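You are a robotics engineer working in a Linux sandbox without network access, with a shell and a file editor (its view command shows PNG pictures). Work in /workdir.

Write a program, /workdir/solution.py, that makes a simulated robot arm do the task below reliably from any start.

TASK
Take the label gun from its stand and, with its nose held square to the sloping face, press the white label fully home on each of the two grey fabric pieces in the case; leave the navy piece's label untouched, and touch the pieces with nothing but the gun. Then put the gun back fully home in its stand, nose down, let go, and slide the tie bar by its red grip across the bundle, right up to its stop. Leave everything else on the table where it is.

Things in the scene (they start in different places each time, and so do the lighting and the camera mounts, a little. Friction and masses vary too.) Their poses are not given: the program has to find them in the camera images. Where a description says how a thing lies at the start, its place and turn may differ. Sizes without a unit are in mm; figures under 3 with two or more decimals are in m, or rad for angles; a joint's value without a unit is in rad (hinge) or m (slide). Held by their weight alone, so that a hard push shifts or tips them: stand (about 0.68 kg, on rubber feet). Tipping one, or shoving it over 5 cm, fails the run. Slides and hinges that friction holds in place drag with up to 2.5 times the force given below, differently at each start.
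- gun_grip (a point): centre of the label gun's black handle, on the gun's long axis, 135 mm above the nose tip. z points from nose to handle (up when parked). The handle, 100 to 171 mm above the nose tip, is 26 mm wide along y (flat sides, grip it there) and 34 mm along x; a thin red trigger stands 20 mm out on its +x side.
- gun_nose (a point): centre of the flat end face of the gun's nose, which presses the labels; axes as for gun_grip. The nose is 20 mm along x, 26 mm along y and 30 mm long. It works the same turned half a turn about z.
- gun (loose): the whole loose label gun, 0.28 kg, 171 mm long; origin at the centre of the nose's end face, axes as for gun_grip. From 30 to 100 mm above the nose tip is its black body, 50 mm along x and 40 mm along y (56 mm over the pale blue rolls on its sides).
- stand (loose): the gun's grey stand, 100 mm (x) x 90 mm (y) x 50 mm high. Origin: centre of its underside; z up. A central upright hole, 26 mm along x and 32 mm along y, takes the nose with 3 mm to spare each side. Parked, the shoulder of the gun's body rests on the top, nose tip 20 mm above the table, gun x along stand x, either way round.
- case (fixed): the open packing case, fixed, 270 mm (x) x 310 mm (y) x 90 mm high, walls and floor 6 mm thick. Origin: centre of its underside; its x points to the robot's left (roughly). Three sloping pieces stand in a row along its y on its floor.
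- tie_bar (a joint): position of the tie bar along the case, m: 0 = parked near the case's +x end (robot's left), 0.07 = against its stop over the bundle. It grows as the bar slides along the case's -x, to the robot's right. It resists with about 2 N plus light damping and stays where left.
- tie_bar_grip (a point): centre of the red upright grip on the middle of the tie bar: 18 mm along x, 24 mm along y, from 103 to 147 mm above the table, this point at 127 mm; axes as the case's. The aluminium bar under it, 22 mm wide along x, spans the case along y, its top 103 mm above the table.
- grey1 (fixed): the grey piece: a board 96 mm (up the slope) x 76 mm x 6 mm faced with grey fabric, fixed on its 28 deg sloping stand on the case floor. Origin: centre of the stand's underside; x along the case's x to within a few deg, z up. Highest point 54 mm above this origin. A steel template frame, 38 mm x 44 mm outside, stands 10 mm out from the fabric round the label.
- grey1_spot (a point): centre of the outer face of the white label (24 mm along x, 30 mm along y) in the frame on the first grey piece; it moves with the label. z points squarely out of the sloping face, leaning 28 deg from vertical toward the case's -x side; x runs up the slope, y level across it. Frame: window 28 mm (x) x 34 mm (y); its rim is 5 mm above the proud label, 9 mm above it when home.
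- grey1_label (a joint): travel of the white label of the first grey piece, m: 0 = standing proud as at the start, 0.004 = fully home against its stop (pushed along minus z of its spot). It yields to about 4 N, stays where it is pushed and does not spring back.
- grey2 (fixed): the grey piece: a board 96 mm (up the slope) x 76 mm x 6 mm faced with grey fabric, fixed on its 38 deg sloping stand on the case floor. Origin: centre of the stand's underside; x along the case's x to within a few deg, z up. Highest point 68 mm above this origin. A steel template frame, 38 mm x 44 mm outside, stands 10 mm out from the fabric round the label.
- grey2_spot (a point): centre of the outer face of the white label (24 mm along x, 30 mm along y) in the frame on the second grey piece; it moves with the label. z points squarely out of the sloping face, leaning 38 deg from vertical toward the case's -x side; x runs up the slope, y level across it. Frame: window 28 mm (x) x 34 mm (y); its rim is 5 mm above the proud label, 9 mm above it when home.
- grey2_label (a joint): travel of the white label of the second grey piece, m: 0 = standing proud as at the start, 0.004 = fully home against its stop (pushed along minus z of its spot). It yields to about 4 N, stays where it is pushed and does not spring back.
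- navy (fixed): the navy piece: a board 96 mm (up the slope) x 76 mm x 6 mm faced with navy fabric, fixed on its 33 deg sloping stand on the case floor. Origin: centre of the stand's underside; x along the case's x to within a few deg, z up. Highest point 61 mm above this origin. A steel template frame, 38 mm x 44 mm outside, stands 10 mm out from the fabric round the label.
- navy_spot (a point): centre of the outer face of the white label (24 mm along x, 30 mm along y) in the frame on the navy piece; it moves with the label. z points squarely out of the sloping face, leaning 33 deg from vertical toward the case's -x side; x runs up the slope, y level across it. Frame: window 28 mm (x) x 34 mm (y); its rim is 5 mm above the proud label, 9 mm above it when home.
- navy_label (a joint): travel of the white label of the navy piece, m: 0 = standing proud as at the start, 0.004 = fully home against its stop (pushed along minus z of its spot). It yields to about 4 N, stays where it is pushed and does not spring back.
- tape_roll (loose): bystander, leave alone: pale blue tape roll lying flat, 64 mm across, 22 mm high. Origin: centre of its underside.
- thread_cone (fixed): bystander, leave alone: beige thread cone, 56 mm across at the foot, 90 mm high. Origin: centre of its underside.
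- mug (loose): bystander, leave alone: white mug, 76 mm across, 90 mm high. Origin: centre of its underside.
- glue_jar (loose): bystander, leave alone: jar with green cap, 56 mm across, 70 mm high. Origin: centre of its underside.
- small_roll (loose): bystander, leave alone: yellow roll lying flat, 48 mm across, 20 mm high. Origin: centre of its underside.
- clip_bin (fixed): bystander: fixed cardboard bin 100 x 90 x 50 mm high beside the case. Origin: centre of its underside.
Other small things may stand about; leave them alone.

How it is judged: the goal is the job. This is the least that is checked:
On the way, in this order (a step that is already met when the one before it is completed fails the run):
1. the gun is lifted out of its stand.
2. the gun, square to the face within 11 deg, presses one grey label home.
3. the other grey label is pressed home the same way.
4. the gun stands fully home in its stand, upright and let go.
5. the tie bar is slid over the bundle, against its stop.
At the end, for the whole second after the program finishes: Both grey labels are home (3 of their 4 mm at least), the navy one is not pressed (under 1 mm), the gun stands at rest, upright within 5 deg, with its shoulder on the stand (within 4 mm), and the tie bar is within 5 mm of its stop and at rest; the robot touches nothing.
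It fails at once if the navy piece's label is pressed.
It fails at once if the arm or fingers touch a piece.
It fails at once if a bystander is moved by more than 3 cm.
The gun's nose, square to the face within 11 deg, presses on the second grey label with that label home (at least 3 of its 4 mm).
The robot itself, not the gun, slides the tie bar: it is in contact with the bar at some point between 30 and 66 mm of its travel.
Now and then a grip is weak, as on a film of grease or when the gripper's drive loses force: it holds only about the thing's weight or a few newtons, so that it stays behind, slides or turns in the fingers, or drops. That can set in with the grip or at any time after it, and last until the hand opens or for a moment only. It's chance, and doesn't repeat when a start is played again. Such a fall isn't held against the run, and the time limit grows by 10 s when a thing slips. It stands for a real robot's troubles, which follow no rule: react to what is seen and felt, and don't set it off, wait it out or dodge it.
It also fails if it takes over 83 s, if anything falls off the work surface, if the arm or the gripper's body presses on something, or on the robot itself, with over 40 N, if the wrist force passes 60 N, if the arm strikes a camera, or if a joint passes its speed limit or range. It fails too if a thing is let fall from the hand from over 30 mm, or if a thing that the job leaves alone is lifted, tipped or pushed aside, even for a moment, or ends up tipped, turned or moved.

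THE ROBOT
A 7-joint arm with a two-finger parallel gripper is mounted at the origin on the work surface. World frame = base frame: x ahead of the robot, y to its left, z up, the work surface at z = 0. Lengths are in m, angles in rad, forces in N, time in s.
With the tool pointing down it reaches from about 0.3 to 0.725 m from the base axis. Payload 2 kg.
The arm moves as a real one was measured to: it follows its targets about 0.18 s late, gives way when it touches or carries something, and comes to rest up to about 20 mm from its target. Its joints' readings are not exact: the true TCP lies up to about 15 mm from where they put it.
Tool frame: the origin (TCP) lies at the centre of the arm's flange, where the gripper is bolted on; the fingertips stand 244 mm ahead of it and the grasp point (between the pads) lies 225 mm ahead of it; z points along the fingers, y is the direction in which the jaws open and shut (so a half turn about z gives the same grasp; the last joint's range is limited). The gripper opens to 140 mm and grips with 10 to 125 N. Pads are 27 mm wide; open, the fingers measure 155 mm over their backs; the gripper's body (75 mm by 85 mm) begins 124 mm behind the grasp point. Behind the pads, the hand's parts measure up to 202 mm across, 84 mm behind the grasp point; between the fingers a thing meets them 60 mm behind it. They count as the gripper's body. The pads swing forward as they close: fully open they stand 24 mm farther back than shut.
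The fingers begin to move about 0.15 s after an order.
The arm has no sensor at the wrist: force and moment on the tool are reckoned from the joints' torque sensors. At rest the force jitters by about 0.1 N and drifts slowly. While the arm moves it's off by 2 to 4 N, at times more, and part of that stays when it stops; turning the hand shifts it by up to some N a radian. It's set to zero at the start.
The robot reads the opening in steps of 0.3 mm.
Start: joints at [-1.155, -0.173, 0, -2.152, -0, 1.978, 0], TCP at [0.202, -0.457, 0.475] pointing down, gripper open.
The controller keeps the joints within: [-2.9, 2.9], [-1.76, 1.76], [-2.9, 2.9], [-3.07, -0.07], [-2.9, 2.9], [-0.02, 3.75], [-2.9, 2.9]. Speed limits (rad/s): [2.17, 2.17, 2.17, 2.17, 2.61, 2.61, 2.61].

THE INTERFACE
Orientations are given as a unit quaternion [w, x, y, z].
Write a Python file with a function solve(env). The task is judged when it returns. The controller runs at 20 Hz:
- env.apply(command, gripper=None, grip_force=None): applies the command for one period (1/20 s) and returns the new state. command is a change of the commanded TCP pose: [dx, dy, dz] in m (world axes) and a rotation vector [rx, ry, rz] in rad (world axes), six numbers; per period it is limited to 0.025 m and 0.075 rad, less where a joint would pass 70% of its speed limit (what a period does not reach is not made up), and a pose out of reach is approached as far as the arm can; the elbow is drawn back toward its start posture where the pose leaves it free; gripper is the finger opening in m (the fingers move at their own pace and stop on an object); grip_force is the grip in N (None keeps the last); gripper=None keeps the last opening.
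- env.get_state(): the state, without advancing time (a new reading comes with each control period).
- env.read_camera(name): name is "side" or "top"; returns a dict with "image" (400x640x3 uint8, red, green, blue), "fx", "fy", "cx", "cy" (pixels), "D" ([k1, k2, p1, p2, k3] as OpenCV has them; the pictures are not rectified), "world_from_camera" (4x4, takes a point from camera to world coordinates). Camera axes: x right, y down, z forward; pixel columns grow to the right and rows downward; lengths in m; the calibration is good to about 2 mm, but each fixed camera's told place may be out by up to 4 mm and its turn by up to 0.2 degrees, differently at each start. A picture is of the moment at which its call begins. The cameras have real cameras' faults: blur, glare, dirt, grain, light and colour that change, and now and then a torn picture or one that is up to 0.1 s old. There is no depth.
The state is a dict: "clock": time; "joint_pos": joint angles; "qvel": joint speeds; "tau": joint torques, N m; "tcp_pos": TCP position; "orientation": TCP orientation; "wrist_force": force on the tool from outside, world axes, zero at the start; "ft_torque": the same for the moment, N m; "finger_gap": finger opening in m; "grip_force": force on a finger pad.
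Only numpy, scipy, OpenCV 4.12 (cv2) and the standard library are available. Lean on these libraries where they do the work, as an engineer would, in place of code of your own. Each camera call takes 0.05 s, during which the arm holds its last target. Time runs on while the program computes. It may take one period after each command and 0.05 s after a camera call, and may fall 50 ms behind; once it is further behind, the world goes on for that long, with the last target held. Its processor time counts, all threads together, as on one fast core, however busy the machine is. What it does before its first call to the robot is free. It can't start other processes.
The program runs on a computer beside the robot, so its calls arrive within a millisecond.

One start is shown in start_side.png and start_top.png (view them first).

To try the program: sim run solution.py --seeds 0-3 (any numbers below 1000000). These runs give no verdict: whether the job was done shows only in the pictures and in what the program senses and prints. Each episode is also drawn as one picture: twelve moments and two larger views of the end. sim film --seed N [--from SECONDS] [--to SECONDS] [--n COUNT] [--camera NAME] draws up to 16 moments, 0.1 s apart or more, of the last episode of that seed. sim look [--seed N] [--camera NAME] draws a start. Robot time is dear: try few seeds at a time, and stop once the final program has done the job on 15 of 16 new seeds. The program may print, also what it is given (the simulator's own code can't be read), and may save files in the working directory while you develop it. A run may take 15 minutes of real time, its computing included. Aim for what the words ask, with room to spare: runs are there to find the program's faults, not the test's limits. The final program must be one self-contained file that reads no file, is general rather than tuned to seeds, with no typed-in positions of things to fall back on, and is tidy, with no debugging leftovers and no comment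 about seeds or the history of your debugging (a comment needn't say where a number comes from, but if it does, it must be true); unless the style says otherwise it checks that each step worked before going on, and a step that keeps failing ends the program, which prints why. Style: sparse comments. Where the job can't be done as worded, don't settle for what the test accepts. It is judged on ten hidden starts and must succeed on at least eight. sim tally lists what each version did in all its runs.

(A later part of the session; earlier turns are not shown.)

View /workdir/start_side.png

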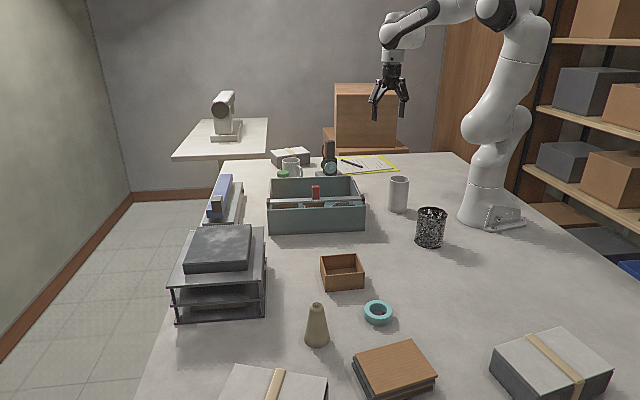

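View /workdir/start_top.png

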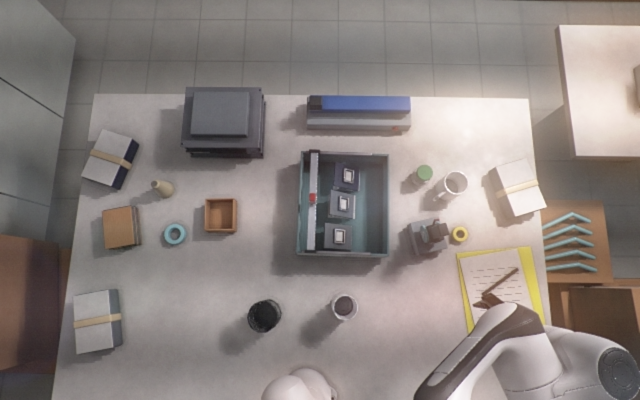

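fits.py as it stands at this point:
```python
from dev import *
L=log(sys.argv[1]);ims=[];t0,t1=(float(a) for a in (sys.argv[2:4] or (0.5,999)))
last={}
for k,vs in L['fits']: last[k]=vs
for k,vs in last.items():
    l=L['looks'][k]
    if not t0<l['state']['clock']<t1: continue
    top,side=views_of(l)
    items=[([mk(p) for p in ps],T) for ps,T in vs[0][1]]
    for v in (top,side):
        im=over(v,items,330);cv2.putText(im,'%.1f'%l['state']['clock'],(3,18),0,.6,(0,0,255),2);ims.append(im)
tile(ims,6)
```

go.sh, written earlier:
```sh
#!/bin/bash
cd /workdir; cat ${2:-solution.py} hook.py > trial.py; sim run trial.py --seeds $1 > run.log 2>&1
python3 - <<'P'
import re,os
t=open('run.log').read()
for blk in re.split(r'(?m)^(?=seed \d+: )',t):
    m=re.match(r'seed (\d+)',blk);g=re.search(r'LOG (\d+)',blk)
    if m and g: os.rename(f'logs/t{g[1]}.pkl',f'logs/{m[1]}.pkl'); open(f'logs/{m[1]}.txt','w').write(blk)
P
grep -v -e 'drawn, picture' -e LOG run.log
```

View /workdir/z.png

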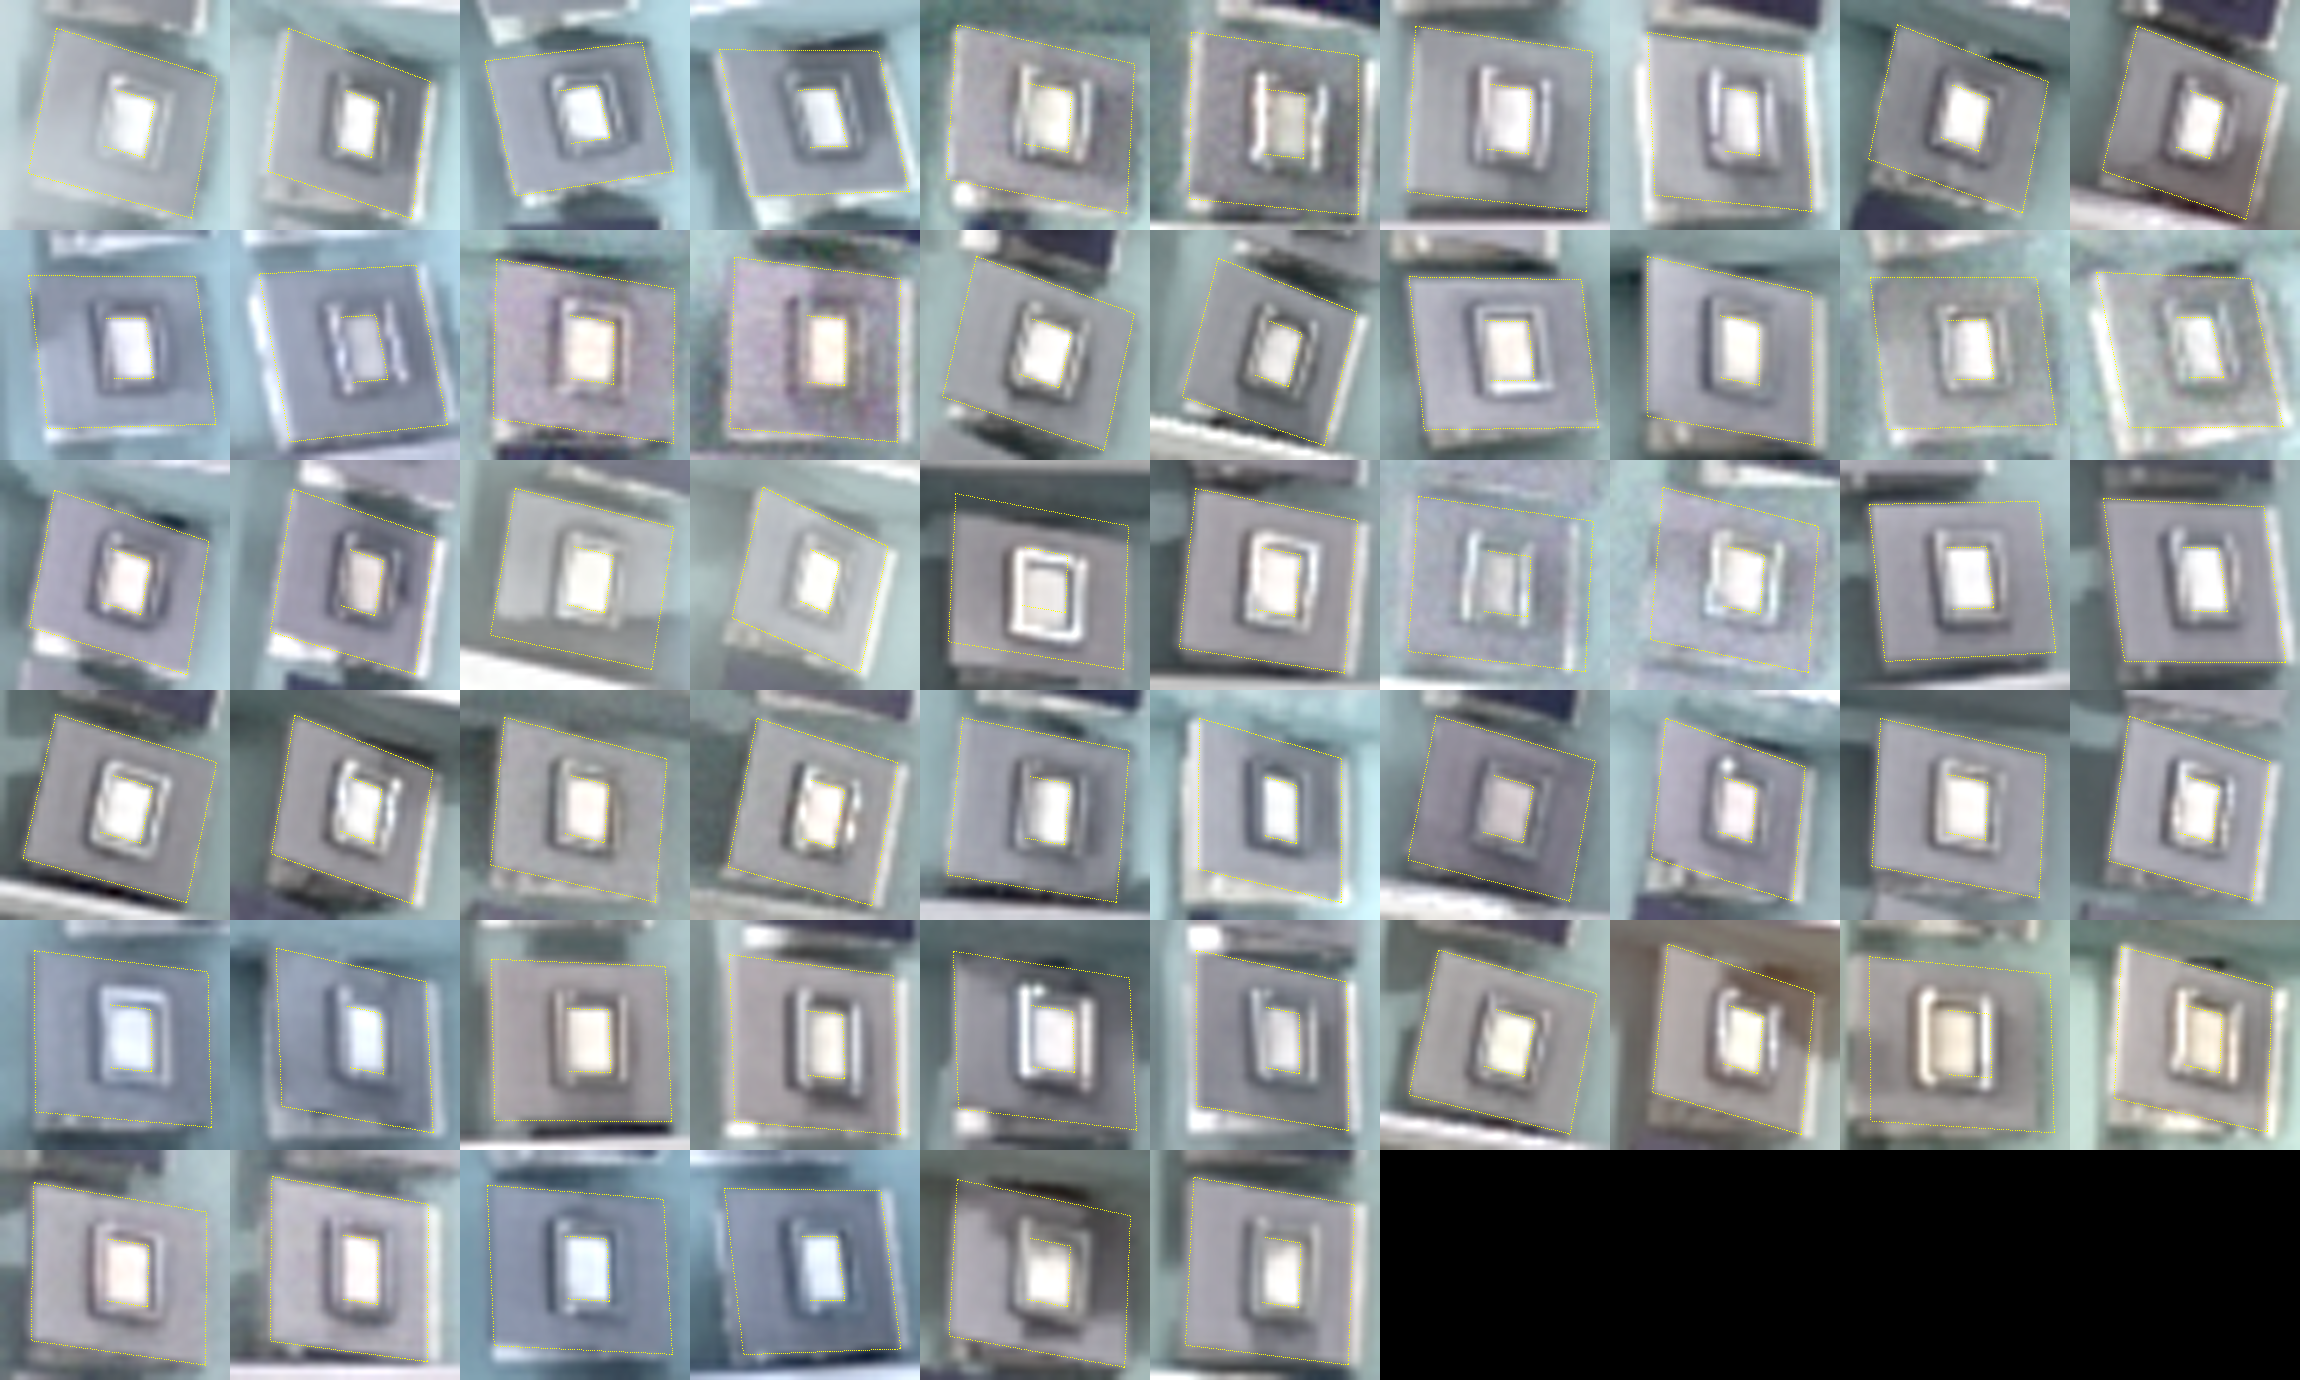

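```bash
cd /workdir; time ./go.sh 0,6; python3 fits.py 0; cp z.png z2.png; python3 fits.py 6
```

View /workdir/z2.png

View /workdir/z.png

```text
seed 0: ran (51.15 s, 0.65 s of it while the program computed)
  peaks (forces smoothed over 0.04 s; joint_speed as a share of its limit): {'wrist_N': 17.49, 'joint_speed': 0.68}
  printed:
    0.5 survey [ 0.5435 -0.0365  1.4048  0.0949  0.004   0.0025  0.0029] [0.3665 0.5785] [0.488  0.3411 0.1574 0.0015 0.0009 0.0004] [0.211  0.4027]
    0.6 pieces [ 0.6205 -1.4427 -1.8005] [1.0115 2.038 ] [0.2842 0.735 ]
    5.7 hand [-0.0016  0.0095  0.0011] [-0.0016  0.0095  0.0011] [0.4669 0.5735]
    8.0 hand [-0.0007  0.0073  0.0015] [ 0.0009 -0.0022  0.0005] [0.5445]
    10.9 gap 0.0251 [-5.275  -1.6855 -1.2429]
    12.4 gun [-0.0007  0.0061  0.0023] [ 0.0001 -0.0013  0.0008 -0.0005 -0.0016  0.0003  0.0063  0.0019 -0.0075] [0.4546]
    16.5 gun [0.0085 0.0066 0.0037] [ 0.0092  0.0005  0.0014  0.0049  0.0001  0.0369 -0.0096 -0.002   0.0021] [0.1985 0.3145]
    18.8 gun [0.0097 0.0058 0.004 ] [ 0.0011 -0.0008  0.0002  0.002   0.0011  0.0315 -0.0076 -0.0057  0.0093] [0.2291 0.3666]
    22.2 pressed 17.3797 [-0.0013 -0.0024  0.0022] [ 0.1971 -0.5781 -0.2289]
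    22.6 gun [0.0089 0.0057 0.0035] [-0.0008 -0.0001 -0.0004  0.0015  0.0003  0.0131 -0.0024 -0.0035  0.0082] [0.2478 0.3403]
    22.6 seen [-0.0018 -0.0017  0.0022] [-0.8486 -0.7962  0.1266]
    25.8 gun [0.0108 0.0067 0.0089] [ 0.0011  0.001   0.005  -0.0003  0.0002  0.0152 -0.011  -0.0166  0.0029] [0.2078 0.2202]
    28.1 gun [0.0099 0.0067 0.0089] [-0.0009  0.     -0.0001 -0.     -0.0006 -0.0062 -0.0011 -0.0151 -0.0006] [0.1727 0.2997]
    30.8 pressed 18.4834 [-0.0015 -0.0017  0.0039] [-0.3697 -0.526  -0.3923]
    31.1 gun [0.0099 0.0068 0.0093] [ 0.      0.      0.0004  0.0005  0.0011 -0.004  -0.0045 -0.0144  0.0027] [0.1829 0.2972]
    31.1 seen [-0.0002 -0.0016  0.0054] [-0.6176 -1.467  -0.3331]
    36.3 gun [-0.      0.0062  0.0024] [ 0.0007 -0.0012  0.0008 -0.0062 -0.001  -0.0639  0.0112 -0.0056 -0.0116] [0.4338]
    39.1 parked 9.4291 [-0.0066 -0.0046  0.0486]
    42.9 hand [ 0.0031  0.0066 -0.001 ] [ 0.0031  0.0004 -0.0033] [0.7439]
    47.2 slid 19.4187 [ 0.0346 -0.0003  0.1356]
    49.8 bar [0.0385] [0.6611 0.7409]
seed 6: ran (49.38 s, 0.68 s of it while the program computed)
  peaks (forces smoothed over 0.04 s; joint_speed as a share of its limit): {'wrist_N': 19.02, 'joint_speed': 0.54}
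  printed:
    0.5 survey [ 0.5492 -0.0323  1.5296  0.098   0.0001 -0.0007  0.0006] [0.4939 0.639 ] [ 0.5513 -0.3192 -0.1014  0.001   0.0005 -0.001 ] [0.2183 0.5933]
    0.5 pieces [ 1.8622 -1.5016 -1.2212] [0.9903 1.5483] [0.1678 0.5362]
    3.1 hand [0.0057 0.0061 0.0045] [0.0057 0.0061 0.0045] [0.3058 0.738 ]
    5.5 hand [0.0045 0.007  0.0016] [-0.0011  0.0009 -0.0029] [0.8101]
    8.3 gap 0.0254 [-3.3646  0.4225 -1.4922]
    9.8 gun [0.005  0.0068 0.0018] [ 0.0005 -0.0002  0.0002  0.0016  0.0001 -0.0055  0.0059  0.0044 -0.0036] [0.6033]
    14.1 gun [0.0055 0.0058 0.0058] [ 0.0005 -0.001   0.004   0.0034 -0.0009  0.0375 -0.0099 -0.0057 -0.0069] [0.193  0.3339]
    16.4 gun [0.0047 0.0071 0.0067] [-0.0007  0.0013  0.0008  0.0014  0.0022  0.0362 -0.018   0.0027 -0.0044] [0.2141 0.4228]
    19.3 pressed 17.801 [0.0012 0.0017 0.0052] [-0.3145  0.1525 -0.1009]
    19.6 gun [0.0039 0.007  0.0056] [-0.0009 -0.0001 -0.0011  0.0002 -0.0014  0.0049  0.0009  0.0017 -0.0022] [0.2172 0.3843]
    19.6 seen [0.0001 0.0026 0.0029] [-0.5442  0.2562 -0.2347]
    22.4 gun [0.0054 0.0045 0.0048] [ 0.0007 -0.0026 -0.0019  0.0008 -0.0015  0.0165 -0.004   0.0124  0.0015] [0.2237 0.2486]
    24.6 gun [0.0069 0.0039 0.0042] [ 0.0015 -0.0006 -0.0006 -0.0016 -0.0015  0.0057  0.0015  0.0099  0.0064] [0.2272 0.2617]
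    27.9 pressed 17.8042 [-0.     -0.0001  0.0012] [ 0.2087 -0.0735  0.1503]
    28.3 gun [0.006  0.0034 0.0043] [-0.0008 -0.0005  0.     -0.0009  0.0005 -0.0312  0.0091 -0.0077 -0.0057] [0.2166 0.2996]
    28.3 seen [0.0028 0.0008 0.0021] [ 2.5254 -0.5456 -0.1724]
    33.8 gun [0.0052 0.0066 0.002 ] [ 0.0006 -0.0003  0.0003 -0.0033  0.0011 -0.0818  0.0036 -0.01   -0.0034] [0.57]
    36.6 parked 8.6424 [-0.0049  0.0016  0.0499]
    40.7 hand [-0.003   0.0066  0.002 ] [-0.0081 -0.0001  0.    ] [0.6442]
    45.4 slid 19.4173 [0.0379 0.0005 0.1348]
    48.0 bar [0.0399] [0.6813 0.6671]
2 run

real	1m14.716s
user	0m0.055s
sys	0m0.023s
```

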